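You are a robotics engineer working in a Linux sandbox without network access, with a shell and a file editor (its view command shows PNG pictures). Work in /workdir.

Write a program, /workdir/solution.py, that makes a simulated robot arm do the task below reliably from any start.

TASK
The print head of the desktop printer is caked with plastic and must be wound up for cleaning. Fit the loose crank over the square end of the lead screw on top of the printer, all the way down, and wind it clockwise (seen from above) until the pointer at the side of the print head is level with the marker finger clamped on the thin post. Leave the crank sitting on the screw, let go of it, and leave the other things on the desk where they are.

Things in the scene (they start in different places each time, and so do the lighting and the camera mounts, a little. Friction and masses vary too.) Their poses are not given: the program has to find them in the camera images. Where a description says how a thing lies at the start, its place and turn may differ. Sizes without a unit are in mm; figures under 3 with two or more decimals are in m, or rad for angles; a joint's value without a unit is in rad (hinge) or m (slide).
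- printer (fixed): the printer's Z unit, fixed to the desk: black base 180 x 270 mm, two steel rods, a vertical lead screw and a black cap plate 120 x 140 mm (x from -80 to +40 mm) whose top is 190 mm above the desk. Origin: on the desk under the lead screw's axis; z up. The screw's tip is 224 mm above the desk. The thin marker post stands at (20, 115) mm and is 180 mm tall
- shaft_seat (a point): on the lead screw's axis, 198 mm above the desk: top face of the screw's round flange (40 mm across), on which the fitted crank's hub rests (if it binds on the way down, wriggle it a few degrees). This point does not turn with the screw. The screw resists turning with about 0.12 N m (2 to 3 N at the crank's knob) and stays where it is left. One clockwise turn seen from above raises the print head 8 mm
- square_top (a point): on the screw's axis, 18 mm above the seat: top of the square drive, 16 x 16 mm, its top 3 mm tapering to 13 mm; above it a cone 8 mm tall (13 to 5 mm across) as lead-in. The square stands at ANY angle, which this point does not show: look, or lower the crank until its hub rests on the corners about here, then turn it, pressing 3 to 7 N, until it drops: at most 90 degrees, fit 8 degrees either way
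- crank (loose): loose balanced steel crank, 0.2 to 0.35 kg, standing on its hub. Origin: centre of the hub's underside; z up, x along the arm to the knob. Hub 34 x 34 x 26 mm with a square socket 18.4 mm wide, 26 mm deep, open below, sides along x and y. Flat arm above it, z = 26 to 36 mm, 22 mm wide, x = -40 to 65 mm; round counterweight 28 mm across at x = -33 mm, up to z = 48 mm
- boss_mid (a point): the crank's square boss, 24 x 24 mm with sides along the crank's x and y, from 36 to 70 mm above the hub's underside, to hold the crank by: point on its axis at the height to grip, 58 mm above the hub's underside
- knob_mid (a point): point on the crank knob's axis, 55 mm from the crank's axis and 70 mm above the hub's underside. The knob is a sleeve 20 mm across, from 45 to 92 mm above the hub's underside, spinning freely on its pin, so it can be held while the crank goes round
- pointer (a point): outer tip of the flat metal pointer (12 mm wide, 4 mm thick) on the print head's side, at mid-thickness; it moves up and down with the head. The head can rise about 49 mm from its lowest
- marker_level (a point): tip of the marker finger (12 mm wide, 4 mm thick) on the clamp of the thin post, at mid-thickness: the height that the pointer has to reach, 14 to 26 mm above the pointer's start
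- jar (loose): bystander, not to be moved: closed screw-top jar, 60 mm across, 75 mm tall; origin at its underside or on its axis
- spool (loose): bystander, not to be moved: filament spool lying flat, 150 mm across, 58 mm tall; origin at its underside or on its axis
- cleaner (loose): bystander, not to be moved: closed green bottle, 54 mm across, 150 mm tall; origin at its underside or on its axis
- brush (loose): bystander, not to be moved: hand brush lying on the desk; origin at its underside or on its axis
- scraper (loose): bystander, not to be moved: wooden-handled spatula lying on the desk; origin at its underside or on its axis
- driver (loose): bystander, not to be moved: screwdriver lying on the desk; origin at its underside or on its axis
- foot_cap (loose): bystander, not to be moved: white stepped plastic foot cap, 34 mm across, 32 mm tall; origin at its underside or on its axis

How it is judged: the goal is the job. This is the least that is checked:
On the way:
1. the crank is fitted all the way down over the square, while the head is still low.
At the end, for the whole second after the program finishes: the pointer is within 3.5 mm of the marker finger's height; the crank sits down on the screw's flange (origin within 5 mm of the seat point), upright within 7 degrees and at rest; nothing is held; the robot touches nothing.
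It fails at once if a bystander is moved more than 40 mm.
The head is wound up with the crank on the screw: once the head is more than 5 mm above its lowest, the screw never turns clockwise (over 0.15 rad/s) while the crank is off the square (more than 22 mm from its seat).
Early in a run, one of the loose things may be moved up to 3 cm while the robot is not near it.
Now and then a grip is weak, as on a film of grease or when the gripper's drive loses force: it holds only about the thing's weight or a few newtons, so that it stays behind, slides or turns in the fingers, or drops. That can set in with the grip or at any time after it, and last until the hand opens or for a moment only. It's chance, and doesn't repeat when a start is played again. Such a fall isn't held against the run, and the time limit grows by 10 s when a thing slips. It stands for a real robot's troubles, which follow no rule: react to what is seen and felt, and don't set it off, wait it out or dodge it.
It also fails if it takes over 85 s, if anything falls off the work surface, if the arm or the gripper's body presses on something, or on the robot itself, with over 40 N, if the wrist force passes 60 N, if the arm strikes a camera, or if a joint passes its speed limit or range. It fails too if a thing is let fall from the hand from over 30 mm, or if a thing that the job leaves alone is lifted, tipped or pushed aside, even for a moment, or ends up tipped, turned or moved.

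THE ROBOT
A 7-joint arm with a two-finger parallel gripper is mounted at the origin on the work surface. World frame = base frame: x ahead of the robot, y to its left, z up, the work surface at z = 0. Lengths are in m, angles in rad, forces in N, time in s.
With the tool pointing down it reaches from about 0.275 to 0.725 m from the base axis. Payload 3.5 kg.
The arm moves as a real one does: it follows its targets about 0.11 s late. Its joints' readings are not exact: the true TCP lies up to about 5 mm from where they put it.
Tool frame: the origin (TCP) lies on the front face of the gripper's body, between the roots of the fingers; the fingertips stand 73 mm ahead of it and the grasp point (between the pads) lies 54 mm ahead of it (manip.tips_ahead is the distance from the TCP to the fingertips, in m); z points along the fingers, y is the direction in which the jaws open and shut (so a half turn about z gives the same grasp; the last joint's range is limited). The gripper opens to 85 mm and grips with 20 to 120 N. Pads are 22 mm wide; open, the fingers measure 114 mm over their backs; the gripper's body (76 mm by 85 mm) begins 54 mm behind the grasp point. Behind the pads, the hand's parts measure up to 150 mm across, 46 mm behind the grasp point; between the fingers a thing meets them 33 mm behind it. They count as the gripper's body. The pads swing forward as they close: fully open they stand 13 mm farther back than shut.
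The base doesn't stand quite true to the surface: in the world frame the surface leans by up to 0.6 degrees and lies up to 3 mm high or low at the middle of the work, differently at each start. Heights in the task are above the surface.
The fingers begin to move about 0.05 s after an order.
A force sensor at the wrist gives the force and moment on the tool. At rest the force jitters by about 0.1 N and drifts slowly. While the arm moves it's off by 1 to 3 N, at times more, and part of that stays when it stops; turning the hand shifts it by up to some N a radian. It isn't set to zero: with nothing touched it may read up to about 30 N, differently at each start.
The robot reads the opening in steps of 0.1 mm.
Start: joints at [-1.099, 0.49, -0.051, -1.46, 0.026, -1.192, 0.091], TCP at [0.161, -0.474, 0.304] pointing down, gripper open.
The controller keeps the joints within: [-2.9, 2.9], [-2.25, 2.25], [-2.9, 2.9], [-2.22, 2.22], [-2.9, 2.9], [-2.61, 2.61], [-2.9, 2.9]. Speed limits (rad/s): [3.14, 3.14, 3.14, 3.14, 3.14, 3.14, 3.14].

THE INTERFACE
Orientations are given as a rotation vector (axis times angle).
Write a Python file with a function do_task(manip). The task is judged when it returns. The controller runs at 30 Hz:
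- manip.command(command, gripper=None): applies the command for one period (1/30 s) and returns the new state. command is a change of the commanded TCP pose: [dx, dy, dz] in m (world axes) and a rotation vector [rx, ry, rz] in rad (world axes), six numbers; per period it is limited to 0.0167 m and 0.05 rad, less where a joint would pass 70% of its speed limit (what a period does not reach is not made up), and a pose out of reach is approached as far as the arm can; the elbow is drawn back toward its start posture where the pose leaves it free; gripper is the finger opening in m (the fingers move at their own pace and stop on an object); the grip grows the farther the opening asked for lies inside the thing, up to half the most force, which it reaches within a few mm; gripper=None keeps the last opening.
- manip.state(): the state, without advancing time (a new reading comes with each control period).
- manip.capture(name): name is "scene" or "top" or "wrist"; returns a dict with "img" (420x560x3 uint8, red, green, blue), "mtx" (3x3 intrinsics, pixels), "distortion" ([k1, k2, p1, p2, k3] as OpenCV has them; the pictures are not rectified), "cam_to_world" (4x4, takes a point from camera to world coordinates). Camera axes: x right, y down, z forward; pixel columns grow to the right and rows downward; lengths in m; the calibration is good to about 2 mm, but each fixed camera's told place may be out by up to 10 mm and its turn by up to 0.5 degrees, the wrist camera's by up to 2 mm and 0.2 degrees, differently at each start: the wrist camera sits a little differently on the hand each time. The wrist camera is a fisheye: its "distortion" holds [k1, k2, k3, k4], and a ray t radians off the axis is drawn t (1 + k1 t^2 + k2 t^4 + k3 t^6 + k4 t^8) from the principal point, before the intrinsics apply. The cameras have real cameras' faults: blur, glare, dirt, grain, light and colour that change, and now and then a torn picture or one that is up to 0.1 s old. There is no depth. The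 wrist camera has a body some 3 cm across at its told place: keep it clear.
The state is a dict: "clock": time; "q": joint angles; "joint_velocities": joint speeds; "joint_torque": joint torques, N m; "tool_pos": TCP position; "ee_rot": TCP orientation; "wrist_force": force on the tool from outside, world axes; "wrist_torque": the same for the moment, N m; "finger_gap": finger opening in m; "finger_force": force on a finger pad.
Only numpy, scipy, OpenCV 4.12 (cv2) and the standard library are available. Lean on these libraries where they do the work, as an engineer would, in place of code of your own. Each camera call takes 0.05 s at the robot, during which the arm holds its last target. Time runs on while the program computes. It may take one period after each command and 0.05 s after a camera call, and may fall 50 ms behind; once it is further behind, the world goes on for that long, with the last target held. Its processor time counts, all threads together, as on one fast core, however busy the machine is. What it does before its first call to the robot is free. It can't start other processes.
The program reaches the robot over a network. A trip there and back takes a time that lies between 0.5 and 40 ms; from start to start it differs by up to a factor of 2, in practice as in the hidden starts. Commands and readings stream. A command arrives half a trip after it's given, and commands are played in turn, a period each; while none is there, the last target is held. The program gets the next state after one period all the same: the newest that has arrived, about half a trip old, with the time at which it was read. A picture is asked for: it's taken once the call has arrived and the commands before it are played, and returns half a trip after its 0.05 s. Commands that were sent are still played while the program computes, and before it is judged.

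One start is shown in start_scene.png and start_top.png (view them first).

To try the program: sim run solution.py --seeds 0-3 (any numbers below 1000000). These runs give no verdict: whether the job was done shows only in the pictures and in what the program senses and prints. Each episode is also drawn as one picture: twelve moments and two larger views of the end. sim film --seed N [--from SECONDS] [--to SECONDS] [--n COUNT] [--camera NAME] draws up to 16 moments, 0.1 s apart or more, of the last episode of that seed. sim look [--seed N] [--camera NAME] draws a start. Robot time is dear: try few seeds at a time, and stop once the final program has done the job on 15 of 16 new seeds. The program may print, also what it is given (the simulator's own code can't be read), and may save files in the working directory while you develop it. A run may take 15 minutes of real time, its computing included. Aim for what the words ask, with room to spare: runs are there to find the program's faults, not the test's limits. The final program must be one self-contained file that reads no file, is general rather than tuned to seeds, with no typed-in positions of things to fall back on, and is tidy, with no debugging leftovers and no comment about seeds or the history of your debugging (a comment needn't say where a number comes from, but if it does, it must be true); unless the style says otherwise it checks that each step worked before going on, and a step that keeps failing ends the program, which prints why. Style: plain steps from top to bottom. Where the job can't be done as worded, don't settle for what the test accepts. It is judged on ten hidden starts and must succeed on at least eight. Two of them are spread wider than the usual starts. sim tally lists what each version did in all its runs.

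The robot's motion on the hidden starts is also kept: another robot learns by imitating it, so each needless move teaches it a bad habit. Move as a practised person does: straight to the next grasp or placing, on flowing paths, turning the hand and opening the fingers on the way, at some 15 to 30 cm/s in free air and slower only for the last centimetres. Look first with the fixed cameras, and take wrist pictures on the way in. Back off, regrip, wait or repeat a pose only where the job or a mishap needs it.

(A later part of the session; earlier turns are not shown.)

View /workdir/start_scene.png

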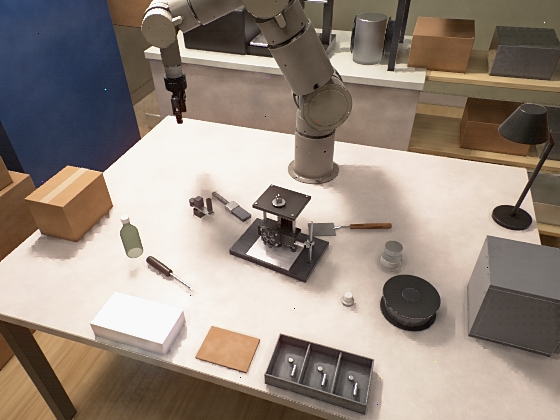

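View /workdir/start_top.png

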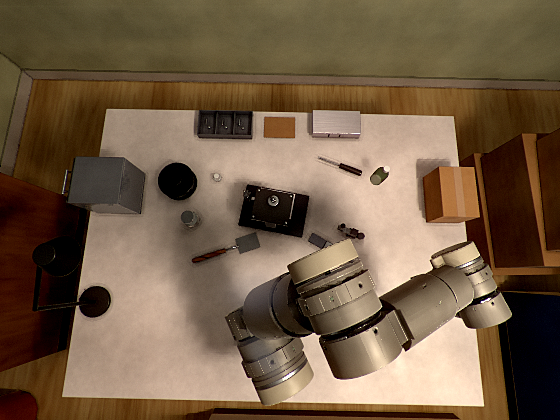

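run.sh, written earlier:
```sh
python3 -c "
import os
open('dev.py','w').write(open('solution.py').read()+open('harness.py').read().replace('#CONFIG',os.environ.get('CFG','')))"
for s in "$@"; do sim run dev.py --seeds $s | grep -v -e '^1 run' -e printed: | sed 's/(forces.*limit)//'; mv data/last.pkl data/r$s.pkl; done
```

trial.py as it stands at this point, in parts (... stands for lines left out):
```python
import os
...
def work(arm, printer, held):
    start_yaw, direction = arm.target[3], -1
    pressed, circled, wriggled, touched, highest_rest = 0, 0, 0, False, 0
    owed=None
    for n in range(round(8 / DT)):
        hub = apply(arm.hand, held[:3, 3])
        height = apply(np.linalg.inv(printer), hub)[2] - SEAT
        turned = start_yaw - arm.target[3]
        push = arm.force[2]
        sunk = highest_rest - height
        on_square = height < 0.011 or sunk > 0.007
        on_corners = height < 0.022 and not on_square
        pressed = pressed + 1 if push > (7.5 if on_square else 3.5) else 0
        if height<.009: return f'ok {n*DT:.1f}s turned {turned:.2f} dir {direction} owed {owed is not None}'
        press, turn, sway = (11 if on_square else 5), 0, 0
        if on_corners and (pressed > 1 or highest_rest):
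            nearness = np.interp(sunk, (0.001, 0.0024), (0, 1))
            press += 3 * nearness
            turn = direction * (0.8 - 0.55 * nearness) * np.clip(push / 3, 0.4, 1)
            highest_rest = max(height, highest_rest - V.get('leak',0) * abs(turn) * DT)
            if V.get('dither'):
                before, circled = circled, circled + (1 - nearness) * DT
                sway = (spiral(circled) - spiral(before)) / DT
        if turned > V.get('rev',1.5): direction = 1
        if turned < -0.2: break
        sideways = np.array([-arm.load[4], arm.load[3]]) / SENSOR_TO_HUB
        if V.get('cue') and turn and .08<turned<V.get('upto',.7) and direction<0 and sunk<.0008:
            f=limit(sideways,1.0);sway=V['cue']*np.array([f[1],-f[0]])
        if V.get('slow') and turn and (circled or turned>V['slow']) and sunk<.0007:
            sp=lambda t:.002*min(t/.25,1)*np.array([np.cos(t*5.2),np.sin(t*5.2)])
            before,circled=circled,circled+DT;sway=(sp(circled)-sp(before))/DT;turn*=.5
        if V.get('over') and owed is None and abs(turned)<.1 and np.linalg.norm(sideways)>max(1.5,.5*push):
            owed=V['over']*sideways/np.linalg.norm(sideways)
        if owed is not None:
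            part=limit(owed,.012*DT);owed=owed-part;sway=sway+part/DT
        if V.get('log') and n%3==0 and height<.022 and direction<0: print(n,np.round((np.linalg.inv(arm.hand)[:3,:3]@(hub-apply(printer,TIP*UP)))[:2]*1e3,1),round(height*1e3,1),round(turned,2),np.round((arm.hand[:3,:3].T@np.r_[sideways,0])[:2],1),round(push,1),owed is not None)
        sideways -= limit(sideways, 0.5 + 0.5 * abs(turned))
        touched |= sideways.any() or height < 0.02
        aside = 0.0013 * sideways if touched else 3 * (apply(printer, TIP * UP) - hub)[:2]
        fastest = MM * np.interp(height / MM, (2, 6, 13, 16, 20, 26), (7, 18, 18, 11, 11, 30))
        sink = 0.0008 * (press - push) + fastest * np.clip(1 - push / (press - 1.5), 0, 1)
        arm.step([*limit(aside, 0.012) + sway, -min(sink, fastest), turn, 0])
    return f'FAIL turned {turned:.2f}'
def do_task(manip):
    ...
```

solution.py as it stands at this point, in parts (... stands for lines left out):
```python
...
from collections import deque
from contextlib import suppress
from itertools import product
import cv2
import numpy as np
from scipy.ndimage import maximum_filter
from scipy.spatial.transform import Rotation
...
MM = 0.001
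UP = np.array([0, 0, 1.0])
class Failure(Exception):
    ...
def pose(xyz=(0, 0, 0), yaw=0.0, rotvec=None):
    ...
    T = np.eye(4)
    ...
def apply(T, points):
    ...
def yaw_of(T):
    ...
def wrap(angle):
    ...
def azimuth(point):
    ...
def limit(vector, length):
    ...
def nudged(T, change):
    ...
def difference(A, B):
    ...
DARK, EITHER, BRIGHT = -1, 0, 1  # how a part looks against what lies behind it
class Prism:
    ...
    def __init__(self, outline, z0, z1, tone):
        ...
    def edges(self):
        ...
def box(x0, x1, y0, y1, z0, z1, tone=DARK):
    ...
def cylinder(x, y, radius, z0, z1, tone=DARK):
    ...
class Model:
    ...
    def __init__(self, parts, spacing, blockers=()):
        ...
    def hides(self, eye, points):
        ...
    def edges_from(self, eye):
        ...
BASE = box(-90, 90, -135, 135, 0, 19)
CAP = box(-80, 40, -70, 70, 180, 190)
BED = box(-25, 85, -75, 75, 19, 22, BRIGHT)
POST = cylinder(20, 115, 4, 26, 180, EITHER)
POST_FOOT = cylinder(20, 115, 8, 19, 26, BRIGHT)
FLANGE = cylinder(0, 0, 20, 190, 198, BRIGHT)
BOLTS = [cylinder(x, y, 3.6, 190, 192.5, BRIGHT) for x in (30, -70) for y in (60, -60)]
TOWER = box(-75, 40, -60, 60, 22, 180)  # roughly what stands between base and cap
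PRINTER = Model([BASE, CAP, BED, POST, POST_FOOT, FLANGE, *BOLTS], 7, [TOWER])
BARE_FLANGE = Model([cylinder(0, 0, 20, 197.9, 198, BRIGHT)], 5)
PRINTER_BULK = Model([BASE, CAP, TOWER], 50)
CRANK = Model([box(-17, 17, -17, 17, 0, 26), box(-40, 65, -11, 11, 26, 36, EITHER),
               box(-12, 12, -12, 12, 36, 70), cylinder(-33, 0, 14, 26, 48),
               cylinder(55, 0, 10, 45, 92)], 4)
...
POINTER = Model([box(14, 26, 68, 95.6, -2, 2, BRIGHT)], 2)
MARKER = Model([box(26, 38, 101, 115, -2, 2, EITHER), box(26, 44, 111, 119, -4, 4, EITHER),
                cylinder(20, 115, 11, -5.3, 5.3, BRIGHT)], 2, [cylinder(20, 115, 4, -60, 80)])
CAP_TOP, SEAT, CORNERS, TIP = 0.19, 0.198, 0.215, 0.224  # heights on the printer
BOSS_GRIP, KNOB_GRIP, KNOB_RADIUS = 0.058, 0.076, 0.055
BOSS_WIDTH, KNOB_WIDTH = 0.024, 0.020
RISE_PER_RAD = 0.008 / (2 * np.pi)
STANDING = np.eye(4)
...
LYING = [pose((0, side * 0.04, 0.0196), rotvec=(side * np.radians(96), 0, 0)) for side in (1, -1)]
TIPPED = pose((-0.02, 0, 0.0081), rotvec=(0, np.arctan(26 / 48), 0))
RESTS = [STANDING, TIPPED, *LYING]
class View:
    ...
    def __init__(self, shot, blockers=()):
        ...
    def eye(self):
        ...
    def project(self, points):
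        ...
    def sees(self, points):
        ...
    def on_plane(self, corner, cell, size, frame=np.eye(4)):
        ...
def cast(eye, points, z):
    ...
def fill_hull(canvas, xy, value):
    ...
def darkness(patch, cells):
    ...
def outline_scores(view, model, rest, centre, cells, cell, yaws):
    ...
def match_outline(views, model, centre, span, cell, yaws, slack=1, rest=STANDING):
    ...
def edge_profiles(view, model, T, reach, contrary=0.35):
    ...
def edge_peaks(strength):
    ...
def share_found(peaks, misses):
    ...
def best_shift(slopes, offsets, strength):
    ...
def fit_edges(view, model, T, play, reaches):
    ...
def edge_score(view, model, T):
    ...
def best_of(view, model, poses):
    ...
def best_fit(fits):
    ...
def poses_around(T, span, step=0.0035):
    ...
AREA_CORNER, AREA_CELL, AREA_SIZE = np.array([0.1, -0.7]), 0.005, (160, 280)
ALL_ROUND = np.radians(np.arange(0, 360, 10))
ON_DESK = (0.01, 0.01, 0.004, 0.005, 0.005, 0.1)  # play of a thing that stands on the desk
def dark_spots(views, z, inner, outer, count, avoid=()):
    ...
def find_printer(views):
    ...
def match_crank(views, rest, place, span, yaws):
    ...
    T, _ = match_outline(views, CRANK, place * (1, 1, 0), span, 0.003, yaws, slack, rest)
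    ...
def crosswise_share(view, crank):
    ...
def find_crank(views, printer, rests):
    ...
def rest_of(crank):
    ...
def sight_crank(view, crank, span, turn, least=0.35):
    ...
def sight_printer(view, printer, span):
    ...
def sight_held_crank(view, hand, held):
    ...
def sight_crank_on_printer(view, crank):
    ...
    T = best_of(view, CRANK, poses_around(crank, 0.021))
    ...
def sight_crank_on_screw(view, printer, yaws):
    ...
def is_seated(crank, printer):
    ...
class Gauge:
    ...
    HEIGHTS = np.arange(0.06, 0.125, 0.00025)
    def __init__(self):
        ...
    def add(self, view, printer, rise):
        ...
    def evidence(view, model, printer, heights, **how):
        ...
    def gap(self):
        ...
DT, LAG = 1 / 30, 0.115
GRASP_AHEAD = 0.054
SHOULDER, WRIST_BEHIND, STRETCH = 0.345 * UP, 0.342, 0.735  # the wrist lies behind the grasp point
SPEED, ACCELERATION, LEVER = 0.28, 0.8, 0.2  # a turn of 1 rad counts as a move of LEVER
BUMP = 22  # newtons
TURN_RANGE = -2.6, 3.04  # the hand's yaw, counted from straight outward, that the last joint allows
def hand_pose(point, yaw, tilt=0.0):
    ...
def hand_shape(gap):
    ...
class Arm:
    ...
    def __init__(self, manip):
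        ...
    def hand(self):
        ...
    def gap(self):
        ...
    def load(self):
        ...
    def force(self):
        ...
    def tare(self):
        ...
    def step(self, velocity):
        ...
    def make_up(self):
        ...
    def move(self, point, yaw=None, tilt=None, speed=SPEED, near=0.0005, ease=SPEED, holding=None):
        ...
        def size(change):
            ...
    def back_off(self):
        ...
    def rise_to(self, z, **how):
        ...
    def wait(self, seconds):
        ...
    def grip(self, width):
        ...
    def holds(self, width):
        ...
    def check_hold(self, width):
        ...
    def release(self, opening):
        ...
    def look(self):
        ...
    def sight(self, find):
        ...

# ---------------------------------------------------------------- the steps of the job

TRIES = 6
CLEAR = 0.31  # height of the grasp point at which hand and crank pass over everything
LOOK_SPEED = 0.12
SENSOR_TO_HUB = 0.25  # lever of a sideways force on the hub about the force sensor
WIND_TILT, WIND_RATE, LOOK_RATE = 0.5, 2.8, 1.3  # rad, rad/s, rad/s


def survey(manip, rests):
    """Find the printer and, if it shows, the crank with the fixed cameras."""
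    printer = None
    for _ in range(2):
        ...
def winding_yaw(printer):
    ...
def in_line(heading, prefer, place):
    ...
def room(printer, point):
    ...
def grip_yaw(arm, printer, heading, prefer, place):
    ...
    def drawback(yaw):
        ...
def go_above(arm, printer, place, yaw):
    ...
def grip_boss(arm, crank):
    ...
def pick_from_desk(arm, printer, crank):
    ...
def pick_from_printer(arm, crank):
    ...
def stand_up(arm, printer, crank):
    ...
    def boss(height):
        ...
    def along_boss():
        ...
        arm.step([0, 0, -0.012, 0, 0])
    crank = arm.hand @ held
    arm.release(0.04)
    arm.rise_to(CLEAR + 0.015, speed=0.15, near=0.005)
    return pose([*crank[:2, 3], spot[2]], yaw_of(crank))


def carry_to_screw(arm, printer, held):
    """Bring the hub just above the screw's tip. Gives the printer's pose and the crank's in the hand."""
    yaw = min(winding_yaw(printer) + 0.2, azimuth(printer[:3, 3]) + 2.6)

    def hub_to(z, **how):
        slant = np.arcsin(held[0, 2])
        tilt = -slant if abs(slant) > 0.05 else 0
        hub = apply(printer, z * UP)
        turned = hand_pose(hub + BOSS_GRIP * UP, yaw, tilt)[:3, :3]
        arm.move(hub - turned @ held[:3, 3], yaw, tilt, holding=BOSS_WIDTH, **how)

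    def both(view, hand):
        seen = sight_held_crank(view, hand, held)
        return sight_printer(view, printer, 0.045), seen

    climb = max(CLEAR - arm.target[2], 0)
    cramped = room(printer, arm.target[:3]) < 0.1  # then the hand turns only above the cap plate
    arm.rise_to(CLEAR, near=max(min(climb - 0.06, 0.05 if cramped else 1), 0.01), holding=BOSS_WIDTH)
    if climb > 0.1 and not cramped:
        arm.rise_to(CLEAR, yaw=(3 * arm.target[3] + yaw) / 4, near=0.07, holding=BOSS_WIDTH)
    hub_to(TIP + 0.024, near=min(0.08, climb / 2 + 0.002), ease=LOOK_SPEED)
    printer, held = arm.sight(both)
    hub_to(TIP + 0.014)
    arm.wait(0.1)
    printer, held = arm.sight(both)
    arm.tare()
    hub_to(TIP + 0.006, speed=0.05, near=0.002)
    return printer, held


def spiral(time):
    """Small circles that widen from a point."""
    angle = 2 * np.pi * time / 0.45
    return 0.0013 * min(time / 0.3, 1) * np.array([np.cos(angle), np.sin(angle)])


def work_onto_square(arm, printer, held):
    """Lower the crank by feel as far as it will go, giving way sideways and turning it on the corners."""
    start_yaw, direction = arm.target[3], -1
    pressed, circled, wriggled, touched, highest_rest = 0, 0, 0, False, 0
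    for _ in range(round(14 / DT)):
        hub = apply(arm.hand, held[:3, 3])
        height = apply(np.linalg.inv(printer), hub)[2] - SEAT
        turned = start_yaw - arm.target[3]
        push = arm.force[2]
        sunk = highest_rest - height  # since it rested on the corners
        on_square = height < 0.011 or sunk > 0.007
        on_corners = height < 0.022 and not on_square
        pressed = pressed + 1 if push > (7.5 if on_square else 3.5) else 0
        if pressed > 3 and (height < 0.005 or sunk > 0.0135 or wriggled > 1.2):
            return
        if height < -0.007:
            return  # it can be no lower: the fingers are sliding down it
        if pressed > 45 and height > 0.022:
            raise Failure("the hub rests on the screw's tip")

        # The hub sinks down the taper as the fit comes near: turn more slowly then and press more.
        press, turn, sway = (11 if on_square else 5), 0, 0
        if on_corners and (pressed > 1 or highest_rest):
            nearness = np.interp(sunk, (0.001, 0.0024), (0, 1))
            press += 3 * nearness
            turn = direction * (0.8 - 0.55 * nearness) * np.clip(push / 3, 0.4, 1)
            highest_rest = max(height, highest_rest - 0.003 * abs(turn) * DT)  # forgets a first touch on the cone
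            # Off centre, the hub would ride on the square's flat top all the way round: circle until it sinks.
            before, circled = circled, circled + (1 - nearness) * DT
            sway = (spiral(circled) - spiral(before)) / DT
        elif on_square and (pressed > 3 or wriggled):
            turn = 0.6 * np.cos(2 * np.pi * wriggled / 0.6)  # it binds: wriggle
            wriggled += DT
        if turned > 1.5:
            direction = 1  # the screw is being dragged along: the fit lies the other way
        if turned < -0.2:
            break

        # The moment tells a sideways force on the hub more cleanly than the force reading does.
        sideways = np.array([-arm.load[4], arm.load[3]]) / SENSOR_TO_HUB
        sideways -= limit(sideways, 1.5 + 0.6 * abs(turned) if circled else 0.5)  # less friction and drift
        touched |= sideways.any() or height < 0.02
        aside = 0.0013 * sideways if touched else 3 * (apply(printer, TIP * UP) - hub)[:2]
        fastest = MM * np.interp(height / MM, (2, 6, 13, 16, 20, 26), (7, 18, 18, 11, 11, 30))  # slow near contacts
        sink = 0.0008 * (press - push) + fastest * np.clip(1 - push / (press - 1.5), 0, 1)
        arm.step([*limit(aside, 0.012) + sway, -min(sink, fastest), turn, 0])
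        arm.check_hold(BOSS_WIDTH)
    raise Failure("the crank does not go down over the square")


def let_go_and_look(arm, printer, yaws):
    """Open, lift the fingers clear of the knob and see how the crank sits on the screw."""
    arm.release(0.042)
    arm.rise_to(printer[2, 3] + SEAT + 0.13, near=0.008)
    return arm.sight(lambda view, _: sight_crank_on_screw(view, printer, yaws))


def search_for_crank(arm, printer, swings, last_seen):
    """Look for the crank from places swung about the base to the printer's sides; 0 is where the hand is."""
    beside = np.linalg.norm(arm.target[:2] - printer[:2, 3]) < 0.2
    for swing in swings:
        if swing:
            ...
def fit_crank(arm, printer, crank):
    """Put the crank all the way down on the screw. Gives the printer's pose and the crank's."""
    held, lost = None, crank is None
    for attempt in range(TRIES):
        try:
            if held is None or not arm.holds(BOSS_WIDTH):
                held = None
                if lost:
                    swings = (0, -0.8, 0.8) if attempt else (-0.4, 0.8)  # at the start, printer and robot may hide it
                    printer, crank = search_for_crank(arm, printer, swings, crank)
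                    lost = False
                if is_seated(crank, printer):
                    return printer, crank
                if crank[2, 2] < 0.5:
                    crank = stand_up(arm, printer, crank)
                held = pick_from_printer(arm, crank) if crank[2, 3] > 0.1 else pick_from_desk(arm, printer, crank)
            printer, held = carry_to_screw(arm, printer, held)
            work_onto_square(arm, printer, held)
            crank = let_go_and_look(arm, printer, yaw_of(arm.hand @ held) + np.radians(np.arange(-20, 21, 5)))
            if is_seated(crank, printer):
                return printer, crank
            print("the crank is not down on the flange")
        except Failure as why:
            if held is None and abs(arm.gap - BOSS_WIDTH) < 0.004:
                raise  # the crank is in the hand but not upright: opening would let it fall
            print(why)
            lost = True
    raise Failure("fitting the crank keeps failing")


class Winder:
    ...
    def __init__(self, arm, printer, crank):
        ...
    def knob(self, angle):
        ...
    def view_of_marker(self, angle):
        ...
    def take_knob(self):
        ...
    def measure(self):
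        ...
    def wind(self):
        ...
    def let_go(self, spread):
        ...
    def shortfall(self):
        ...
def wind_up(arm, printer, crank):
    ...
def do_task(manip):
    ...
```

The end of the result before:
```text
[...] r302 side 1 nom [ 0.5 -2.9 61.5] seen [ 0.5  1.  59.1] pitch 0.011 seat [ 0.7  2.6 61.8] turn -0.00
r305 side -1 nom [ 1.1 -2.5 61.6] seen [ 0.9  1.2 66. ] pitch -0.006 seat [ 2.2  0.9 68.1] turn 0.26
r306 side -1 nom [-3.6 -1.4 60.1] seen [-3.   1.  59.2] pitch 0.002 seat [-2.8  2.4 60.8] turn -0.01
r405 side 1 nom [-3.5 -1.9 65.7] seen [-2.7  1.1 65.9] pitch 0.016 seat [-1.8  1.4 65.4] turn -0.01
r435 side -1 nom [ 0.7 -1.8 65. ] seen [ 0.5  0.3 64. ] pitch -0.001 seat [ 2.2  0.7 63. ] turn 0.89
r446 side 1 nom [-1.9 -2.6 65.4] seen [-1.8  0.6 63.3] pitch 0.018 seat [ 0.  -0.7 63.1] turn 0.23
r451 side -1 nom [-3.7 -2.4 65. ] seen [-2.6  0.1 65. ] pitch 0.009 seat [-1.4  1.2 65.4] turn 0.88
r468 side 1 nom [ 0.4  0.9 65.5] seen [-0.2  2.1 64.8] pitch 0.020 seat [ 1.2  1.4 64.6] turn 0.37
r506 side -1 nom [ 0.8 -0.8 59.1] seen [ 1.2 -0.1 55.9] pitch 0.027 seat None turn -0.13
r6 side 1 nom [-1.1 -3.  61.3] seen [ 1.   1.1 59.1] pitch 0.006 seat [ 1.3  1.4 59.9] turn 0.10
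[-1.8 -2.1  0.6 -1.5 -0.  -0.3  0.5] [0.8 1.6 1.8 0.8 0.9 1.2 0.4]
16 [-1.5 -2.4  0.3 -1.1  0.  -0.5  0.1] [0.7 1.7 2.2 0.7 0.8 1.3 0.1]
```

```bash
cd /workdir && cp solution_prev.py solution.py && python3 - <<'E'
s=open('solution.py').read()
a=s.index('def work_onto_square(');b=s.index('def let_go_and_look')
s=s[:a]+'''def work_onto_square(arm, printer, held):
    """Lower the crank by feel as far as it will go, giving way sideways and turning it on the corners."""
    start_yaw, turning_back = arm.target[3], 0
    pressed, wriggled, touched, highest_rest = 0, 0, False, 0
    rubbing, owed = deque(maxlen=24), np.zeros(2)
    for _ in range(round(14 / DT)):
        hub = apply(arm.hand, held[:3, 3] + AIM_BIAS)
        height = apply(np.linalg.inv(printer), hub)[2] - SEAT
        turned = start_yaw - arm.target[3]
        push = arm.force[2]
        sunk = highest_rest - height  # since it rested on the corners
        on_square = height < 0.011 or sunk > 0.007
        on_corners = height < 0.022 and not on_square
        pressed = pressed + 1 if push > (7.5 if on_square else 3.5) else 0
        if pressed > 3 and (height < 0.005 or sunk > 0.0135 or wriggled > 1.2):
            return
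        if height < -0.007:
            return  # it can be no lower: the fingers are sliding down it
        if pressed > 45 and height > 0.022:
            raise Failure("the hub rests on the screw's tip")
        if turned < -0.25:
            break

        # The hub sinks down the taper as the fit comes near: turn more slowly then and press more.
        press, turn = (11 if on_square else 5), 0
        turning_back += turning_back > 0 or turned > 1.6  # periods since a quarter turn failed to find the fit
        if on_corners and (pressed > 1 or highest_rest):
            nearness = np.interp(sunk, (0.001, 0.0024), (0, 1))
            press += 3 * nearness
            turn = (1 if turning_back else -1) * (0.8 - 0.55 * nearness) * np.clip(push / 3, 0.4, 1)
            highest_rest = max(height, highest_rest - 0.002 * abs(turn) * DT)  # forgets a first touch on the cone
        elif on_square and (pressed > 3 or wriggled):
            turn = 0.6 * np.cos(2 * np.pi * wriggled / 0.6)  # it binds: wriggle
            wriggled += DT

        # The moment tells a sideways force on the hub more cleanly than the force reading does.
        sideways = np.array([-arm.load[4], arm.load[3]]) / SENSOR_TO_HUB
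        rubbing.append(sideways)
        if turning_back == 16 and sunk < 0.001:
            # Off centre, the hub rides on one side of the square's flat top. The friction there flips
            # with the sense of turning and lies at right angles to the way back to the centre.
            flip = np.mean(list(rubbing)[:8], 0) - np.mean(list(rubbing)[-6:], 0)
            owed = limit(0.003 * np.array([flip[1], -flip[0]]), 0.0022)
        sideways = sideways - limit(sideways, 0.5 + 0.5 * abs(turned))
        touched |= sideways.any() or height < 0.02
        aside = 0.0013 * sideways if touched else 3 * (apply(printer, TIP * UP) - hub)[:2]
        centring = limit(owed / DT, 0.01)
        owed = owed - centring * DT
        about_hub = turn * np.cross(UP, arm.hand[:3, 3] - hub)[:2]
        fastest = MM * np.interp(height / MM, (2, 6, 13, 16, 20, 26), (7, 18, 18, 11, 11, 30))  # slow near contacts
        sink = 0.0008 * (press - push) + fastest * np.clip(1 - push / (press - 1.5), 0, 1)
        arm.step([*limit(aside, 0.012) + centring + about_hub, -min(sink, fastest), turn, 0])
        arm.check_hold(BOSS_WIDTH)
    raise Failure("the crank does not go down over the square")


'''+s[b:]
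s=s.replace("WIND_TILT, WIND_RATE,","AIM_BIAS = np.array([0.0017, 0, 0])  # in the hand, the hub is felt to seat about this far from where it is seen\nWIND_TILT, WIND_RATE,")
s=s.replace("arm.move(hub - turned @ held[:3, 3], yaw","arm.move(hub - turned @ (held[:3, 3] + AIM_BIAS), yaw")
open('solution.py','w').write(s)
E
awk 'length>120' solution.py
cat > trial.py <<'E'
def do_task(manip):
    arm=Arm(manip);printer,crank=survey(manip,[STANDING]);held=pick_from_desk(arm,printer,crank)
    printer,held=carry_to_screw(arm,printer,held);yaw=arm.target[3];print(held[:3,3]*1e3)
    class Done(Exception):pass
    for ex,ey,dy in TRIALS:
        if arm.state['clock']>75: break
        h=pose([ex*MM,ey*MM,0])@held;hub=apply(printer,(TIP+.004)*UP);Y=[]
        arm.rise_to(hub[2]+held[2,3],speed=.08,near=.003)
        arm.move(hub-hand_pose(hub,yaw+dy)[:3,:3]@(h[:3,3]+AIM_BIAS),yaw+dy);arm.wait(.2);arm.tare();t=arm.state['clock']
        def chk(w):
            Y.append(yaw+dy-arm.target[3])
            if apply(arm.hand,held[:3,3])[2]<hub[2]-.021: raise Done
        arm.check_hold=chk
        try: work_onto_square(arm,printer,h);r='returned'
        except Done: r='ok'
        except Failure: r='FAIL'
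        print(ex,ey,dy,r,f"{arm.state['clock']-t:.1f}s max {max(Y):.2f} end {Y[-1]:.2f}")
E
T="[(0,0,0),(0,0,-.4),(0,0,-1.2),(0,0,-.2),(-2,0,0),(-2,0,-.5),(1.5,-2.5,-.4),(-1,-2,-.2),(1.5,2.5,-.1),(5,0,-.1),(5,-2,-.7),(0,0,-.8)]"
bash trial.sh 506 "{}" "$T"
T="[(0,0,0),(0,0,-.4),(0,0,-.8),(0,0,-1.2),(-2.5,0,0),(2.5,0,-.3),(0,-2.5,-.4),(0,2.5,-.2),(-2,-2,-.1),(2,2,-.9),(2,-2,-.6)]"
bash trial.sh 109 "{}" "$T"
```

```text
seed 506: ran (65.19 s, 0.24 s of it while the program computed)
  peaks : {'wrist_N': 13.87, 'joint_speed': 0.42}
    [ 1.96622227 -0.26111386 54.52511088]
    0 0 0 ok 2.4s max 1.03 end 1.03
    0 0 -0.4 ok 2.2s max 0.73 end 0.73
    0 0 -1.2 ok 1.2s max -0.00 end -0.00
    0 0 -0.2 ok 2.5s max 0.93 end 0.93
    -2 0 0 FAIL 5.0s max 1.60 end -0.26
    -2 0 -0.5 FAIL 5.1s max 1.62 end -0.27
    1.5 -2.5 -0.4 ok 2.1s max 0.66 end 0.66
    -1 -2 -0.2 ok 5.2s max 1.62 end 0.66
    1.5 2.5 -0.1 FAIL 5.4s max 1.61 end -0.27
    5 0 -0.1 ok 4.2s max 1.63 end 0.92
    5 -2 -0.7 ok 4.8s max 1.63 end 0.48
    0 0 -0.8 ok 1.7s max 0.27 end 0.27
seed 109: ran (54.74 s, 0.16 s of it while the program computed)
  peaks : {'wrist_N': 15.68, 'joint_speed': 0.43}
    [-0.69520864  1.97480171 59.73896802]
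    0 0 0 ok 2.9s max 1.20 end 1.20
    0 0 -0.4 ok 2.3s max 0.80 end 0.80
    0 0 -0.8 ok 1.5s max 0.23 end 0.23
    0 0 -1.2 ok 1.4s max -0.00 end -0.00
    -2.5 0 0 ok 2.7s max 1.10 end 1.10
    2.5 0 -0.3 FAIL 4.9s max 1.63 end -0.27
    0 -2.5 -0.4 ok 2.2s max 0.64 end 0.64
    0 2.5 -0.2 FAIL 4.9s max 1.63 end -0.26
    -2 -2 -0.1 ok 2.5s max 0.91 end 0.91
    2 2 -0.9 FAIL 5.0s max 1.62 end -0.27
    2 -2 -0.6 ok 2.2s max 0.64 end 0.64
```

```bash
cd /workdir && cat > trial.sh <<'E'
(sed 's|^            owed = limit(0.003.*|&; print("  owed in hand", np.round(arm.hand[:2,:2].T@owed*1e3,1), np.round(np.array(rubbing)[::3]@arm.hand[:2,:2],1).tolist())|' solution.py; echo "TRIALS=$3"; cat trial.py) > trialrun.py; sim run trialrun.py --seeds $1 | grep -v -e drawn -e printed -e '^1 run' | sed 's/(forces.*limit)//'
E
bash trial.sh 109 "{}" "[(2.5,0,-.3),(0,2.5,-.2),(2,2,-.9),(-3.5,0,-.3),(0,-4,-.3)]"; bash trial.sh 506 "{}" "[(-2,0,0),(-2,0,-.5),(1.5,2.5,-.1),(5,0,-.1)]"
```

```text
seed 109: ran (38.07 s, 0.18 s of it while the program computed)
  peaks : {'wrist_N': 12.02, 'joint_speed': 0.43}
    [-0.94718953  2.23648677 61.06521439]
      owed in hand [ 1.6 -1.5] [[-2.6, 0.8], [-2.5, 0.7], [-2.7, 0.5], [-2.9, 0.3], [-4.0, 0.7], [-3.2, 1.6], [-2.7, 1.3], [-1.9, 1.2]]
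    2.5 0 -0.3 FAIL 5.0s max 1.60 end -0.27
      owed in hand [-1.1  1.7] [[-2.0, 2.9], [-2.4, 2.7], [-2.8, 2.6], [-3.1, 2.4], [-4.0, 2.2], [-4.3, 1.6], [-3.1, 2.7], [-3.0, 2.3]]
    0 2.5 -0.2 FAIL 5.0s max 1.62 end -0.27
      owed in hand [ 0.4 -2.2] [[-2.3, 3.8], [-2.7, 3.6], [-3.1, 3.3], [-3.4, 3.0], [-3.5, 3.5], [-3.1, 5.1], [-0.4, 5.1], [0.6, 4.0]]
    2 2 -0.9 ok 5.4s max 1.61 end -0.01
      owed in hand [-1.5 -0.5] [[-3.3, 1.4], [-3.4, 1.1], [-3.5, 1.0], [-3.7, 0.8], [-4.1, 0.7], [-3.3, 0.8], [-3.4, 0.6], [-3.3, 0.6]]
    -3.5 0 -0.3 FAIL 5.0s max 1.63 end -0.26
    0 -4 -0.3 ok 2.4s max 0.86 end 0.86
seed 506: ran (32.32 s, 0.24 s of it while the program computed)
  peaks : {'wrist_N': 12.63, 'joint_speed': 0.41}
    [ 1.96622227 -0.26111386 54.52511088]
      owed in hand [-1.7  1.4] [[0.7, -0.4], [0.7, -0.4], [0.8, -0.4], [1.0, -0.5], [1.5, -1.0], [-0.5, -3.4], [-0.7, -2.8], [-0.7, -2.2]]
    -2 0 0 FAIL 5.0s max 1.60 end -0.27
      owed in hand [-1.4  1.7] [[1.7, -0.4], [1.8, -0.5], [2.0, -0.5], [2.1, -0.4], [1.1, -0.8], [-0.7, -2.0], [0.5, -1.0], [0.3, -2.0]]
    -2 0 -0.5 FAIL 5.1s max 1.62 end -0.27
      owed in hand [0.4 2.2] [[2.6, 0.4], [2.8, 0.9], [2.8, 1.4], [2.8, 1.7], [2.0, 1.4], [0.5, -0.3], [0.9, 1.0], [0.9, 1.5]]
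    1.5 2.5 -0.1 FAIL 5.5s max 1.61 end -0.25
      owed in hand [0.3 2.2] [[3.3, -1.5], [3.5, -1.2], [3.5, -0.8], [3.6, -0.2], [2.7, -0.5], [1.3, -1.2], [1.4, -0.6], [1.4, -0.7]]
    5 0 -0.1 ok 4.2s max 1.62 end 0.93
```

```bash
cd /workdir && python3 - <<'E'
s=open('solution.py').read()
def sub(a,b):
    global s
    assert s.count(a)==1,a
    s=s.replace(a,b)
sub("rubbing, owed = deque(maxlen=24), np.zeros(2)","rubbing, drift, owed = deque(maxlen=24), np.zeros(2), np.zeros(2)")
sub('''        sideways = sideways - limit(sideways, 0.5 + 0.5 * abs(turned))
''','''        if on_corners and turn and sunk < 0.001:
            drift = drift + 0.2 * (sideways - drift)  # turning shifts the reading
        sideways = sideways - drift - limit(sideways - drift, 1.0 if highest_rest else 0.5)
''')
open('solution.py','w').write(s)
E
sed -i 's|(sed .*solution.py; echo|(cat solution.py; echo|' trial.sh
T="[(0,0,0),(0,0,-.4),(-2,0,0),(-2,0,-.5),(1.5,-2.5,-.4),(-1,-2,-.2),(1.5,2.5,-.1),(5,0,-.1),(5,-2,-.7),(0,0,-1.3),(0,0,-1.5)]"
bash trial.sh 506 "{}" "$T"
T="[(0,0,0),(0,0,.2),(0,0,-1.4),(-3.5,0,-.3),(2.5,0,-.3),(0,2.5,-.2),(-2,-2,-.1),(2,2,-.9),(2,-2,-.6),(0,-4,0),(3,0,0)]"
bash trial.sh 109 "{}" "$T"
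```

```text
seed 506: ran (63.68 s, 0.23 s of it while the program computed)
  peaks : {'wrist_N': 13.59, 'joint_speed': 0.42}
    [ 0.89994969  0.50608329 53.14799571]
    0 0 0 ok 2.4s max 1.00 end 1.00
    0 0 -0.4 ok 2.2s max 0.70 end 0.70
    -2 0 0 ok 4.6s max 1.60 end 0.73
    -2 0 -0.5 ok 5.0s max 1.63 end 0.33
    1.5 -2.5 -0.4 ok 1.9s max 0.51 end 0.51
    -1 -2 -0.2 ok 2.9s max 1.05 end 1.05
    1.5 2.5 -0.1 ok 4.5s max 1.61 end 0.76
    5 0 -0.1 FAIL 5.7s max 1.63 end -0.27
    5 -2 -0.7 FAIL 5.2s max 1.62 end -0.27
    0 0 -1.3 ok 3.0s max 1.29 end 1.29
    0 0 -1.5 ok 2.6s max 1.12 end 1.12
seed 109: ran (71.0 s, 0.18 s of it while the program computed)
  peaks : {'wrist_N': 13.3, 'joint_speed': 0.43}
    [-0.94718953  2.23648677 61.06521439]
    0 0 0 ok 2.8s max 1.25 end 1.25
    0 0 0.2 ok 3.7s max 1.62 end 1.24
    0 0 -1.4 ok 5.7s max 1.62 end -0.18
    -3.5 0 -0.3 FAIL 5.0s max 1.63 end -0.26
    2.5 0 -0.3 ok 4.6s max 1.60 end 0.80
    0 2.5 -0.2 FAIL 5.0s max 1.63 end -0.26
    -2 -2 -0.1 ok 5.0s max 1.62 end 0.90
    2 2 -0.9 FAIL 5.0s max 1.63 end -0.26
    2 -2 -0.6 ok 2.1s max 0.58 end 0.58
    0 -4 0 ok 2.9s max 1.23 end 1.23
    3 0 0 FAIL 5.9s max 1.60 end -0.27
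```

```bash
cd /workdir && python3 - <<'E'
s=open('solution.py').read()
def sub(a,b):
    global s
    assert s.count(a)==1,a
    s=s.replace(a,b)
def between(a,b,new):
    global s
    i=s.index(a);j=s.index(b,i);s=s[:i]+new+s[j:]
sub("    rubbing, drift, owed = deque(maxlen=24), np.zeros(2), np.zeros(2)\n","")
sub("start_yaw, turning_back = arm.target[3], 0","start_yaw, direction = arm.target[3], -1")
sub("        turning_back += turning_back > 0 or turned > 1.6  # periods since a quarter turn failed to find the fit\n","")
sub("        if turned < -0.25:\n            break\n","        if turned > 1.6:\n            direction = 1  # the fit was passed: try on the way back\n        if turned < -0.25:\n            break\n")
sub("(1 if turning_back else -1)","direction")
between("        rubbing.append(sideways)","        touched |=","        sideways -= limit(sideways, 0.5 + 0.5 * abs(turned))\n")
sub("        centring = limit(owed / DT, 0.01)\n        owed = owed - centring * DT\n","")
sub(" + centring + about_hub"," + about_hub")
between("AIM_BIAS = ","WIND_TILT, WIND_RATE,",'''# Where to expect the hub in the hand, from where it is seen. It usually seats 1.7 mm farther along x. If it is
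# further off centre, it rides on the square's flat top all the way round, so each new try aims to another side.
AIMS = MM * ((1.7, 0, 0) + np.array([(0, 0, 0), (2, 0, 0), (-2, 0, 0), (0, 2, 0), (0, -2, 0)]))
''')
s=s.replace("AIM_BIAS","aim").replace("def carry_to_screw(arm, printer, held)","def carry_to_screw(arm, printer, held, aim)").replace("def work_onto_square(arm, printer, held)","def work_onto_square(arm, printer, held, aim)")
sub('''            printer, held = carry_to_screw(arm, printer, held)
            work_onto_square(arm, printer, held)
''','''            aim = AIMS[fittings % len(AIMS)]
            printer, held = carry_to_screw(arm, printer, held, aim)
            fittings += 1
            work_onto_square(arm, printer, held, aim)
''')
sub("    held, lost = None, crank is None\n","    held, lost, fittings = None, crank is None, 0\n")
open('solution.py','w').write(s)
E
awk 'length>120' solution.py; sed -n '/^TRIES/,/^def survey/p;/^def carry_to_screw/,/^class Winder/p' solution.py
for t in "506 0 0" "506 -2.5 0" "109 0 3" "109 3 0"; do set -- $t; CFG="
TRUTH=False
AIMS=AIMS+MM*np.array([$2,$3,0])
def wind_up(a,p,c): return 0
" bash run.sh $1 | grep -v -e drawn -e 'printer \[' -e shares; done
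```

```text
TRIES = 6
CLEAR = 0.31  # height of the grasp point at which hand and crank pass over everything
LOOK_SPEED = 0.12
SENSOR_TO_HUB = 0.25  # lever of a sideways force on the hub about the force sensor
# Where to expect the hub in the hand, from where it is seen. It usually seats 1.7 mm farther along x. If it is
# further off centre, it rides on the square's flat top all the way round, so each new try aims to another side.
AIMS = MM * ((1.7, 0, 0) + np.array([(0, 0, 0), (2, 0, 0), (-2, 0, 0), (0, 2, 0), (0, -2, 0)]))
WIND_TILT, WIND_RATE, LOOK_RATE = 0.5, 2.8, 1.3  # rad, rad/s, rad/s


def survey(manip, rests):
def carry_to_screw(arm, printer, held, aim):
    """Bring the hub just above the screw's tip. Gives the printer's pose and the crank's in the hand."""
    yaw = min(winding_yaw(printer) + 0.2, azimuth(printer[:3, 3]) + 2.6)

    def hub_to(z, **how):
        slant = np.arcsin(held[0, 2])
        tilt = -slant if abs(slant) > 0.05 else 0
        hub = apply(printer, z * UP)
        turned = hand_pose(hub + BOSS_GRIP * UP, yaw, tilt)[:3, :3]
        arm.move(hub - turned @ (held[:3, 3] + aim), yaw, tilt, holding=BOSS_WIDTH, **how)

    def both(view, hand):
        seen = sight_held_crank(view, hand, held)
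        return sight_printer(view, printer, 0.045), seen

    climb = max(CLEAR - arm.target[2], 0)
    cramped = room(printer, arm.target[:3]) < 0.1  # then the hand turns only above the cap plate
    arm.rise_to(CLEAR, near=max(min(climb - 0.06, 0.05 if cramped else 1), 0.01), holding=BOSS_WIDTH)
    if climb > 0.1 and not cramped:
        arm.rise_to(CLEAR, yaw=(3 * arm.target[3] + yaw) / 4, near=0.07, holding=BOSS_WIDTH)
    hub_to(TIP + 0.024, near=min(0.08, climb / 2 + 0.002), ease=LOOK_SPEED)
    printer, held = arm.sight(both)
    hub_to(TIP + 0.014)
    arm.wait(0.1)
    printer, held = arm.sight(both)
    arm.tare()
    hub_to(TIP + 0.006, speed=0.05, near=0.002)
    return printer, held


def work_onto_square(arm, printer, held, aim):
    """Lower the crank by feel as far as it will go, giving way sideways and turning it on the corners."""
    start_yaw, direction = arm.target[3], -1
    pressed, wriggled, touched, highest_rest = 0, 0, False, 0
    for _ in range(round(14 / DT)):
        hub = apply(arm.hand, held[:3, 3] + aim)
        height = apply(np.linalg.inv(printer), hub)[2] - SEAT
        turned = start_yaw - arm.target[3]
        push = arm.force[2]
        sunk = highest_rest - height  # since it rested on the corners
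        on_square = height < 0.011 or sunk > 0.007
        on_corners = height < 0.022 and not on_square
        pressed = pressed + 1 if push > (7.5 if on_square else 3.5) else 0
        if pressed > 3 and (height < 0.005 or sunk > 0.0135 or wriggled > 1.2):
            return
        if height < -0.007:
            return  # it can be no lower: the fingers are sliding down it
        if pressed > 45 and height > 0.022:
            raise Failure("the hub rests on the screw's tip")
        if turned > 1.6:
            direction = 1  # the fit was passed: try on the way back
        if turned < -0.25:
            break

        # The hub sinks down the taper as the fit comes near: turn more slowly then and press more.
        press, turn = (11 if on_square else 5), 0
        if on_corners and (pressed > 1 or highest_rest):
            nearness = np.interp(sunk, (0.001, 0.0024), (0, 1))
            press += 3 * nearness
            turn = direction * (0.8 - 0.55 * nearness) * np.clip(push / 3, 0.4, 1)
            highest_rest = max(height, highest_rest - 0.002 * abs(turn) * DT)  # forgets a first touch on the cone
        elif on_square and (pressed > 3 or wriggled):
            turn = 0.6 * np.cos(2 * np.pi * wriggled / 0.6)  # it binds: wriggle
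            wriggled += DT

        # The moment tells a sideways force on the hub more cleanly than the force reading does.
        sideways = np.array([-arm.load[4], arm.load[3]]) / SENSOR_TO_HUB
        sideways -= limit(sideways, 0.5 + 0.5 * abs(turned))
        touched |= sideways.any() or height < 0.02
        aside = 0.0013 * sideways if touched else 3 * (apply(printer, TIP * UP) - hub)[:2]
        about_hub = turn * np.cross(UP, arm.hand[:3, 3] - hub)[:2]
        fastest = MM * np.interp(height / MM, (2, 6, 13, 16, 20, 26), (7, 18, 18, 11, 11, 30))  # slow near contacts
        sink = 0.0008 * (press - push) + fastest * np.clip(1 - push / (press - 1.5), 0, 1)
        arm.step([*limit(aside, 0.012) + about_hub, -min(sink, fastest), turn, 0])
        arm.check_hold(BOSS_WIDTH)
    raise Failure("the crank does not go down over the square")


def let_go_and_look(arm, printer, yaws):
    """Open, lift the fingers clear of the knob and see how the crank sits on the screw."""
    arm.release(0.042)
    arm.rise_to(printer[2, 3] + SEAT + 0.13, near=0.008)
    return arm.sight(lambda view, _: sight_crank_on_screw(view, printer, yaws))


def search_for_crank(arm, printer, swings, last_seen):
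    """Look for the crank from places swung about the base to the printer's sides; 0 is where the hand is."""
    beside = np.linalg.norm(arm.target[:2] - printer[:2, 3]) < 0.2
    for swing in swings:
        if swing:
            side = azimuth(printer[:3, 3]) + swing
            arm.rise_to(CLEAR + 0.03, near=0.1)
            arm.move([0.42 * np.cos(side), 0.42 * np.sin(side), CLEAR + 0.03], side, 0)
        else:
            arm.release(0.042)
            arm.rise_to(CLEAR + 0.03 if beside or arm.target[2] > 0.19 else 0.2, near=0.004)
        arm.wait(0.25)
        view = arm.look()[0]
        with suppress(Failure):
            if last_seen is not None and last_seen[2, 3] < 0.1 and np.linalg.norm(view.eye - last_seen[:3, 3]) < 0.38:
                return printer, sight_crank(view, last_seen, 0.03, 20, least=0.64)
        with suppress(Failure):
            if beside and not swing:
                printer = sight_printer(view, printer, 0.045)
                return printer, sight_crank_on_screw(view, printer, np.radians(np.arange(0, 360, 6)))
        with suppress(Failure):
            return printer, find_crank([view], printer, RESTS)
        if swing and (crank := survey(arm.manip, RESTS)[1]) is not None:
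            return printer, crank
    raise Failure("the crank is nowhere to be seen")


def fit_crank(arm, printer, crank):
    """Put the crank all the way down on the screw. Gives the printer's pose and the crank's."""
    held, lost, fittings = None, crank is None, 0
    for attempt in range(TRIES):
        try:
            if held is None or not arm.holds(BOSS_WIDTH):
                held = None
                if lost:
                    swings = (0, -0.8, 0.8) if attempt else (-0.4, 0.8)  # at the start, printer and robot may hide it
                    printer, crank = search_for_crank(arm, printer, swings, crank)
                    lost = False
                if is_seated(crank, printer):
                    return printer, crank
                if crank[2, 2] < 0.5:
                    crank = stand_up(arm, printer, crank)
                held = pick_from_printer(arm, crank) if crank[2, 3] > 0.1 else pick_from_desk(arm, printer, crank)
            aim = AIMS[fittings % len(AIMS)]
            printer, held = carry_to_screw(arm, printer, held, aim)
            fittings += 1
            work_onto_square(arm, printer, held, aim)
            crank = let_go_and_look(arm, printer, yaw_of(arm.hand @ held) + np.radians(np.arange(-20, 21, 5)))
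            if is_seated(crank, printer):
                return printer, crank
            print("the crank is not down on the flange")
        except Failure as why:
            if held is None and abs(arm.gap - BOSS_WIDTH) < 0.004:
                raise  # the crank is in the hand but not upright: opening would let it fall
            print(why)
            lost = True
    raise Failure("fitting the crank keeps failing")


class Winder:
seed 506: ran (13.17 s, 0.36 s of it while the program computed)
  peaks : {'wrist_N': 14.7, 'joint_speed': 0.41}
    done: the head is wound up by 0.0 mm
    survey@0.0 fit_crank@0.0 pick_from@0.0 carry_to_@3.7 work_onto@7.2 let_go_an@11.0 wind_up@11.6 end@11.6
seed 506: ran (14.19 s, 0.38 s of it while the program computed)
  peaks : {'wrist_N': 14.63, 'joint_speed': 0.41}
    done: the head is wound up by 0.0 mm
    survey@0.0 fit_crank@0.0 pick_from@0.0 carry_to_@3.7 work_onto@7.2 let_go_an@12.0 wind_up@12.6 end@12.6
seed 109: ran (46.65 s, 1.07 s of it while the program computed)
  peaks : {'wrist_N': 14.35, 'joint_speed': 0.43}
    the crank does not go down over the square
    the crank does not go down over the square
    the crank does not go down over the square
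    the crank does not go down over the square
    the crank does not go down over the square
    the crank does not go down over the square
    stopped: fitting the crank keeps failing
    survey@0.0 fit_crank@0.0 pick_from@0.0 carry_to_@5.1 work_onto@8.1 carry_to_@13.2 work_onto@14.6 carry_to_@19.6 work_onto@21.0 carry_to_@26.1 work_onto@27.3 carry_to_@32.4 work_onto@33.8 carry_to_@38.8 work_onto@40.3 end@45.2
seed 109: ran (13.44 s, 0.32 s of it while the program computed)
  peaks : {'wrist_N': 8.9, 'joint_speed': 0.43}
    done: the head is wound up by 0.0 mm
    survey@0.0 fit_crank@0.0 pick_from@0.0 carry_to_@5.1 work_onto@8.1 let_go_an@11.3 wind_up@11.9 end@11.9
```

```bash
cd /workdir && python3 - <<'E'
s=open('solution.py').read()
def sub(a,b):
    global s
    assert s.count(a)==1,a
    s=s.replace(a,b)
sub("        about_hub = turn * np.cross(UP, arm.hand[:3, 3] - hub)[:2]\n","        about_hub = turn * np.cross(arm.hand[:3, :3] @ pivot, UP)[:2]\n")
sub("    pressed, wriggled, touched, highest_rest = 0, 0, False, 0\n","    pressed, wriggled, touched, highest_rest = 0, 0, False, 0\n    pivot = (held[:3, 3] + AIMS[0]) * (1, 0, 1)  # the jaws centre the hub, wherever the camera puts it\n")
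open('solution.py','w').write(s)
t=open('trial.py').read()
t=t.replace("carry_to_screw(arm,printer,held)","carry_to_screw(arm,printer,held,AIMS[0])").replace("h=pose([ex*MM,ey*MM,0])@held;","h=held;aim=AIMS[0]+[ex*MM,ey*MM,0];").replace("AIM_BIAS","aim").replace("work_onto_square(arm,printer,h)","work_onto_square(arm,printer,h,aim)")
open('trial.py','w').write(t)
E
CFG="
TRUTH=False
AIMS=AIMS+MM*np.array([0,3,0])
def wind_up(a,p,c): return 0
" bash run.sh 109 | grep -v -e drawn -e 'printer \[' -e shares
T="[(0,0,0),(0,0,.2),(0,0,-1.4),(0,0,-.4),(0,1,0),(1,0,0),(-1,0,0),(0,-1,0),(2,0,0),(0,2,0),(-2,0,0),(0,-2,0)]"
bash trial.sh 109 "{}" "$T"; bash trial.sh 506 "{}" "$T"
```

```text
seed 109: ran (37.65 s, 0.47 s of it while the program computed)
  peaks : {'wrist_N': 20.81, 'joint_speed': 0.43}
    the hub rests on the screw's tip
    the hub rests on the screw's tip
    the crank does not go down over the square
    the crank does not go down over the square
    done: the head is wound up by 0.0 mm
    survey@0.0 fit_crank@0.0 pick_from@0.0 carry_to_@5.1 work_onto@8.1 carry_to_@11.3 work_onto@12.2 carry_to_@18.1 work_onto@19.2 carry_to_@24.3 work_onto@25.6 carry_to_@30.7 work_onto@32.1 let_go_an@35.5 wind_up@36.1 end@36.1
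seed 109: ran (69.72 s, 0.17 s of it while the program computed)
  peaks : {'wrist_N': 14.43, 'joint_speed': 0.43}
    [-1.0529645   2.24473479 60.80314086]
    0 0 0 FAIL 4.9s max 1.60 end -0.27
    0 0 0.2 ok 3.9s max 1.61 end 1.23
    0 0 -1.4 ok 3.1s max 1.39 end 1.39
    0 0 -0.4 ok 2.2s max 0.73 end 0.73
    0 1 0 ok 4.5s max 1.60 end 1.09
    1 0 0 ok 4.5s max 1.62 end 1.03
    -1 0 0 ok 2.7s max 1.16 end 1.16
    0 -1 0 ok 2.6s max 1.05 end 1.05
    2 0 0 ok 4.1s max 1.62 end 0.98
    0 2 0 ok 4.1s max 1.63 end 0.98
    -2 0 0 ok 2.7s max 1.13 end 1.13
    0 -2 0 ok 2.5s max 0.94 end 0.94
seed 506: ran (67.28 s, 0.23 s of it while the program computed)
  peaks : {'wrist_N': 13.87, 'joint_speed': 0.43}
    [ 1.60074609 -0.33826162 55.21417372]
    0 0 0 ok 2.7s max 1.13 end 1.13
    0 0 0.2 ok 2.7s max 1.22 end 1.22
    0 0 -1.4 ok 2.8s max 1.17 end 1.17
    0 0 -0.4 ok 2.4s max 0.87 end 0.87
    0 1 0 ok 2.7s max 1.18 end 1.18
    1 0 0 ok 2.6s max 1.02 end 1.02
    -1 0 0 ok 4.1s max 1.60 end 0.94
    0 -1 0 FAIL 5.1s max 1.60 end -0.26
    2 0 0 ok 2.6s max 1.00 end 1.00
    0 2 0 ok 2.7s max 1.14 end 1.14
    -2 0 0 FAIL 5.1s max 1.60 end -0.26
    0 -2 0 FAIL 5.1s max 1.60 end -0.27
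```

```bash
cd /workdir && cp solution.py solution_A.py && python3 - <<'E'
s=open('solution.py').read()
def sub(a,b):
    global s
    assert s.count(a)==1,a
    s=s.replace(a,b)
sub("    pressed, wriggled, touched, highest_rest = 0, 0, False, 0\n","    pressed, wriggled, touched, highest_rest, drift = 0, 0, False, 0, np.zeros(2)\n")
sub('''        sideways = np.array([-arm.load[4], arm.load[3]]) / SENSOR_TO_HUB
        sideways -= limit(sideways, 0.5 + 0.5 * abs(turned))
''','''        sideways = np.array([-arm.load[4], arm.load[3]]) / SENSOR_TO_HUB - drift
        if on_corners and turn and sunk < 0.001:
            drift += 0.2 * sideways  # turning shifts the reading, which must not lead the hub astray
        sideways -= limit(sideways, 1.0 if highest_rest else 0.5)
''')
open('solution.py','w').write(s)
E
T="[(0,0,0),(0,0,.2),(0,0,-1.4),(0,0,-.4),(0,1,0),(1,0,0),(-1,0,0),(0,-1,0),(2,0,0),(0,2,0),(-2,0,0),(0,-2,0)]"
bash trial.sh 109 "{}" "$T"; bash trial.sh 506 "{}" "$T"
```

```text
seed 109: stopped at 5.48 s: the program stopped with an error, or used up its computing time (5.48 s, 0.17 s of it while the program computed)
  peaks : {'wrist_N': 8.14, 'joint_speed': 0.43}
    Traceback (most recent call last):
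      File "/workdir/trialrun.py", line 1096, in do_task
        printer,held=carry_to_screw(arm,printer,held,AIMS[0]);yaw=arm.target[3];print(held[:3,3]*1e3)
                     ~~~~~~~~~~~~~~^^^^^^^^^^^^^^^^^^^^^^^^^^
      File "/workdir/trialrun.py", line 864, in carry_to_screw
        arm.rise_to(CLEAR, yaw=(3 * arm.target[3] + yaw) / 4, near=0.07, holding=BOSS_WIDTH)
        ~~~~~~~~~~~^^^^^^^^^^^^^^^^^^^^^^^^^^^^^^^^^^^^^^^^^^^^^^^^^^^^^^^^^^^^^^^^^^^^^^^^^
      File "/workdir/trialrun.py", line 663, in rise_to
        self.move([*self.target[:2], max(z, self.target[2])], **how)
        ~~~~~~~~~^^^^^^^^^^^^^^^^^^^^^^^^^^^^^^^^^^^^^^^^^^^^^^^^^^^
      File "/workdir/trialrun.py", line 653, in move
        self.check_hold(holding)
        ~~~~~~~~~~~~~~~^^^^^^^^^
      File "/workdir/trialrun.py", line 685, in check_hold
        raise Failure("the crank slipped out of the fingers")
    program.Failure: the crank slipped out of the fingers
seed 506: ran (62.78 s, 0.23 s of it while the program computed)
  peaks : {'wrist_N': 13.25, 'joint_speed': 0.43}
    [ 0.89994969  0.50608329 53.14799571]
    0 0 0 ok 2.4s max 0.97 end 0.97
    0 0 0.2 ok 3.0s max 1.33 end 1.33
    0 0 -1.4 ok 2.9s max 1.27 end 1.27
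    0 0 -0.4 ok 2.2s max 0.76 end 0.76
    0 1 0 ok 2.7s max 1.22 end 1.22
    1 0 0 ok 2.7s max 1.10 end 1.10
    -1 0 0 ok 2.7s max 1.16 end 1.16
    0 -1 0 ok 2.7s max 1.20 end 1.20
    2 0 0 ok 2.7s max 1.06 end 1.06
    0 2 0 ok 2.8s max 1.24 end 1.24
    -2 0 0 ok 4.4s max 1.60 end 1.15
    0 -2 0 ok 3.1s max 1.36 end 1.36
```

```bash
cd /workdir && T="[(0,0,0),(0,0,.2),(0,0,-1.4),(0,0,-.4),(0,1,0),(1,0,0),(-1,0,0),(0,-1,0),(2,0,0),(0,2,0),(-2,0,0),(0,-2,0)]"
bash trial.sh 109 "{}" "$T"; bash trial.sh 300 "{}" "$T"
```

```text
seed 109: ran (67.7 s, 0.18 s of it while the program computed)
  peaks : {'wrist_N': 14.71, 'joint_speed': 0.43}
    [-0.94718953  2.23648677 61.06521439]
    0 0 0 ok 4.2s max 1.62 end 0.95
    0 0 0.2 ok 3.1s max 1.39 end 1.39
    0 0 -1.4 ok 3.9s max 1.61 end 1.37
    0 0 -0.4 ok 2.3s max 0.86 end 0.86
    0 1 0 ok 2.8s max 1.31 end 1.31
    1 0 0 ok 2.7s max 1.09 end 1.09
    -1 0 0 ok 2.9s max 1.28 end 1.28
    0 -1 0 ok 2.5s max 1.04 end 1.04
    2 0 0 ok 2.9s max 1.19 end 1.19
    0 2 0 ok 4.2s max 1.62 end 0.93
    -2 0 0 FAIL 5.1s max 1.62 end -0.27
    0 -2 0 ok 2.5s max 0.98 end 0.98
seed 300: ran (61.73 s, 0.81 s of it while the program computed)
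  peaks : {'wrist_N': 12.88, 'joint_speed': 0.43}
    [-2.4957793   1.86413987 65.69283006]
    0 0 0 ok 2.6s max 0.99 end 0.99
    0 0 0.2 ok 3.0s max 1.31 end 1.31
    0 0 -1.4 ok 2.9s max 1.26 end 1.26
    0 0 -0.4 ok 2.1s max 0.68 end 0.68
    0 1 0 ok 2.7s max 1.12 end 1.12
    1 0 0 ok 2.7s max 1.07 end 1.07
    -1 0 0 ok 2.7s max 1.15 end 1.15
    0 -1 0 ok 2.5s max 0.99 end 0.99
    2 0 0 ok 2.9s max 1.23 end 1.23
    0 2 0 ok 4.2s max 1.61 end 1.15
    -2 0 0 ok 2.6s max 1.17 end 1.17
    0 -2 0 ok 2.4s max 0.98 end 0.98
```

```bash
cd /workdir && python3 - <<'E'
s=open('solution.py').read()
a=s.index("# Where to expect the hub in the hand");b=s.index("AIMS = ")
s=s[:a]+'''# Where to expect the hub in the hand, counted from where it is seen: it tends to seat a little farther along x.
# Well off centre it rides on the square's flat top all the way round, so each new try aims to another side.
'''+s[b:]
open('solution.py','w').write(s)
E
awk 'length>120' solution.py; python3 -m pyflakes solution.py; md5sum solution.py; sim run solution.py --seeds 600-607 | grep -v -e printed: | sed 's/(forces.*limit)//'
```

```text
b023574b2ecae7d15ff82eefe776da29  solution.py
seed 600: ran (22.17 s, 0.18 s of it while the program computed)
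  peaks : {'wrist_N': 13.71, 'joint_speed': 0.51}
    done: the head is wound up by 20.3 mm
seed 601: ran (21.57 s, 0.17 s of it while the program computed)
  peaks : {'wrist_N': 12.93, 'joint_speed': 0.57}
    done: the head is wound up by 22.8 mm
seed 602: ran (24.11 s, 0.18 s of it while the program computed)
  peaks : {'wrist_N': 16.37, 'joint_speed': 0.32}
    done: the head is wound up by 25.0 mm
seed 603: ran (22.62 s, 0.79 s of it while the program computed)
  peaks : {'wrist_N': 11.09, 'joint_speed': 0.56}
    done: the head is wound up by 22.8 mm
seed 604: ran (25.03 s, 0.42 s of it while the program computed)
  peaks : {'wrist_N': 14.58, 'joint_speed': 0.44}
    done: the head is wound up by 24.3 mm
seed 605: ran (21.91 s, 0.12 s of it while the program computed)
  peaks : {'wrist_N': 15.16, 'joint_speed': 0.59}
    done: the head is wound up by 17.3 mm
seed 606: ran (21.57 s, 0.23 s of it while the program computed)
  peaks : {'wrist_N': 14.55, 'joint_speed': 0.41}
    done: the head is wound up by 19.0 mm
seed 607: ran (23.17 s, 0.19 s of it while the program computed)
  peaks : {'wrist_N': 13.04, 'joint_speed': 0.43}
    done: the head is wound up by 21.0 mm
seed 600 drawn, picture: /workdir/pics/film_267_600.png
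seed 601 drawn, picture: /workdir/pics/film_267_601.png
seed 602 drawn, picture: /workdir/pics/film_267_602.png
seed 603 drawn, picture: /workdir/pics/film_267_603.png
seed 604 drawn, picture: /workdir/pics/film_267_604.png
seed 605 drawn, picture: /workdir/pics/film_267_605.png
seed 606 drawn, picture: /workdir/pics/film_267_606.png
seed 607 drawn, picture: /workdir/pics/film_267_607.png
8 run
```

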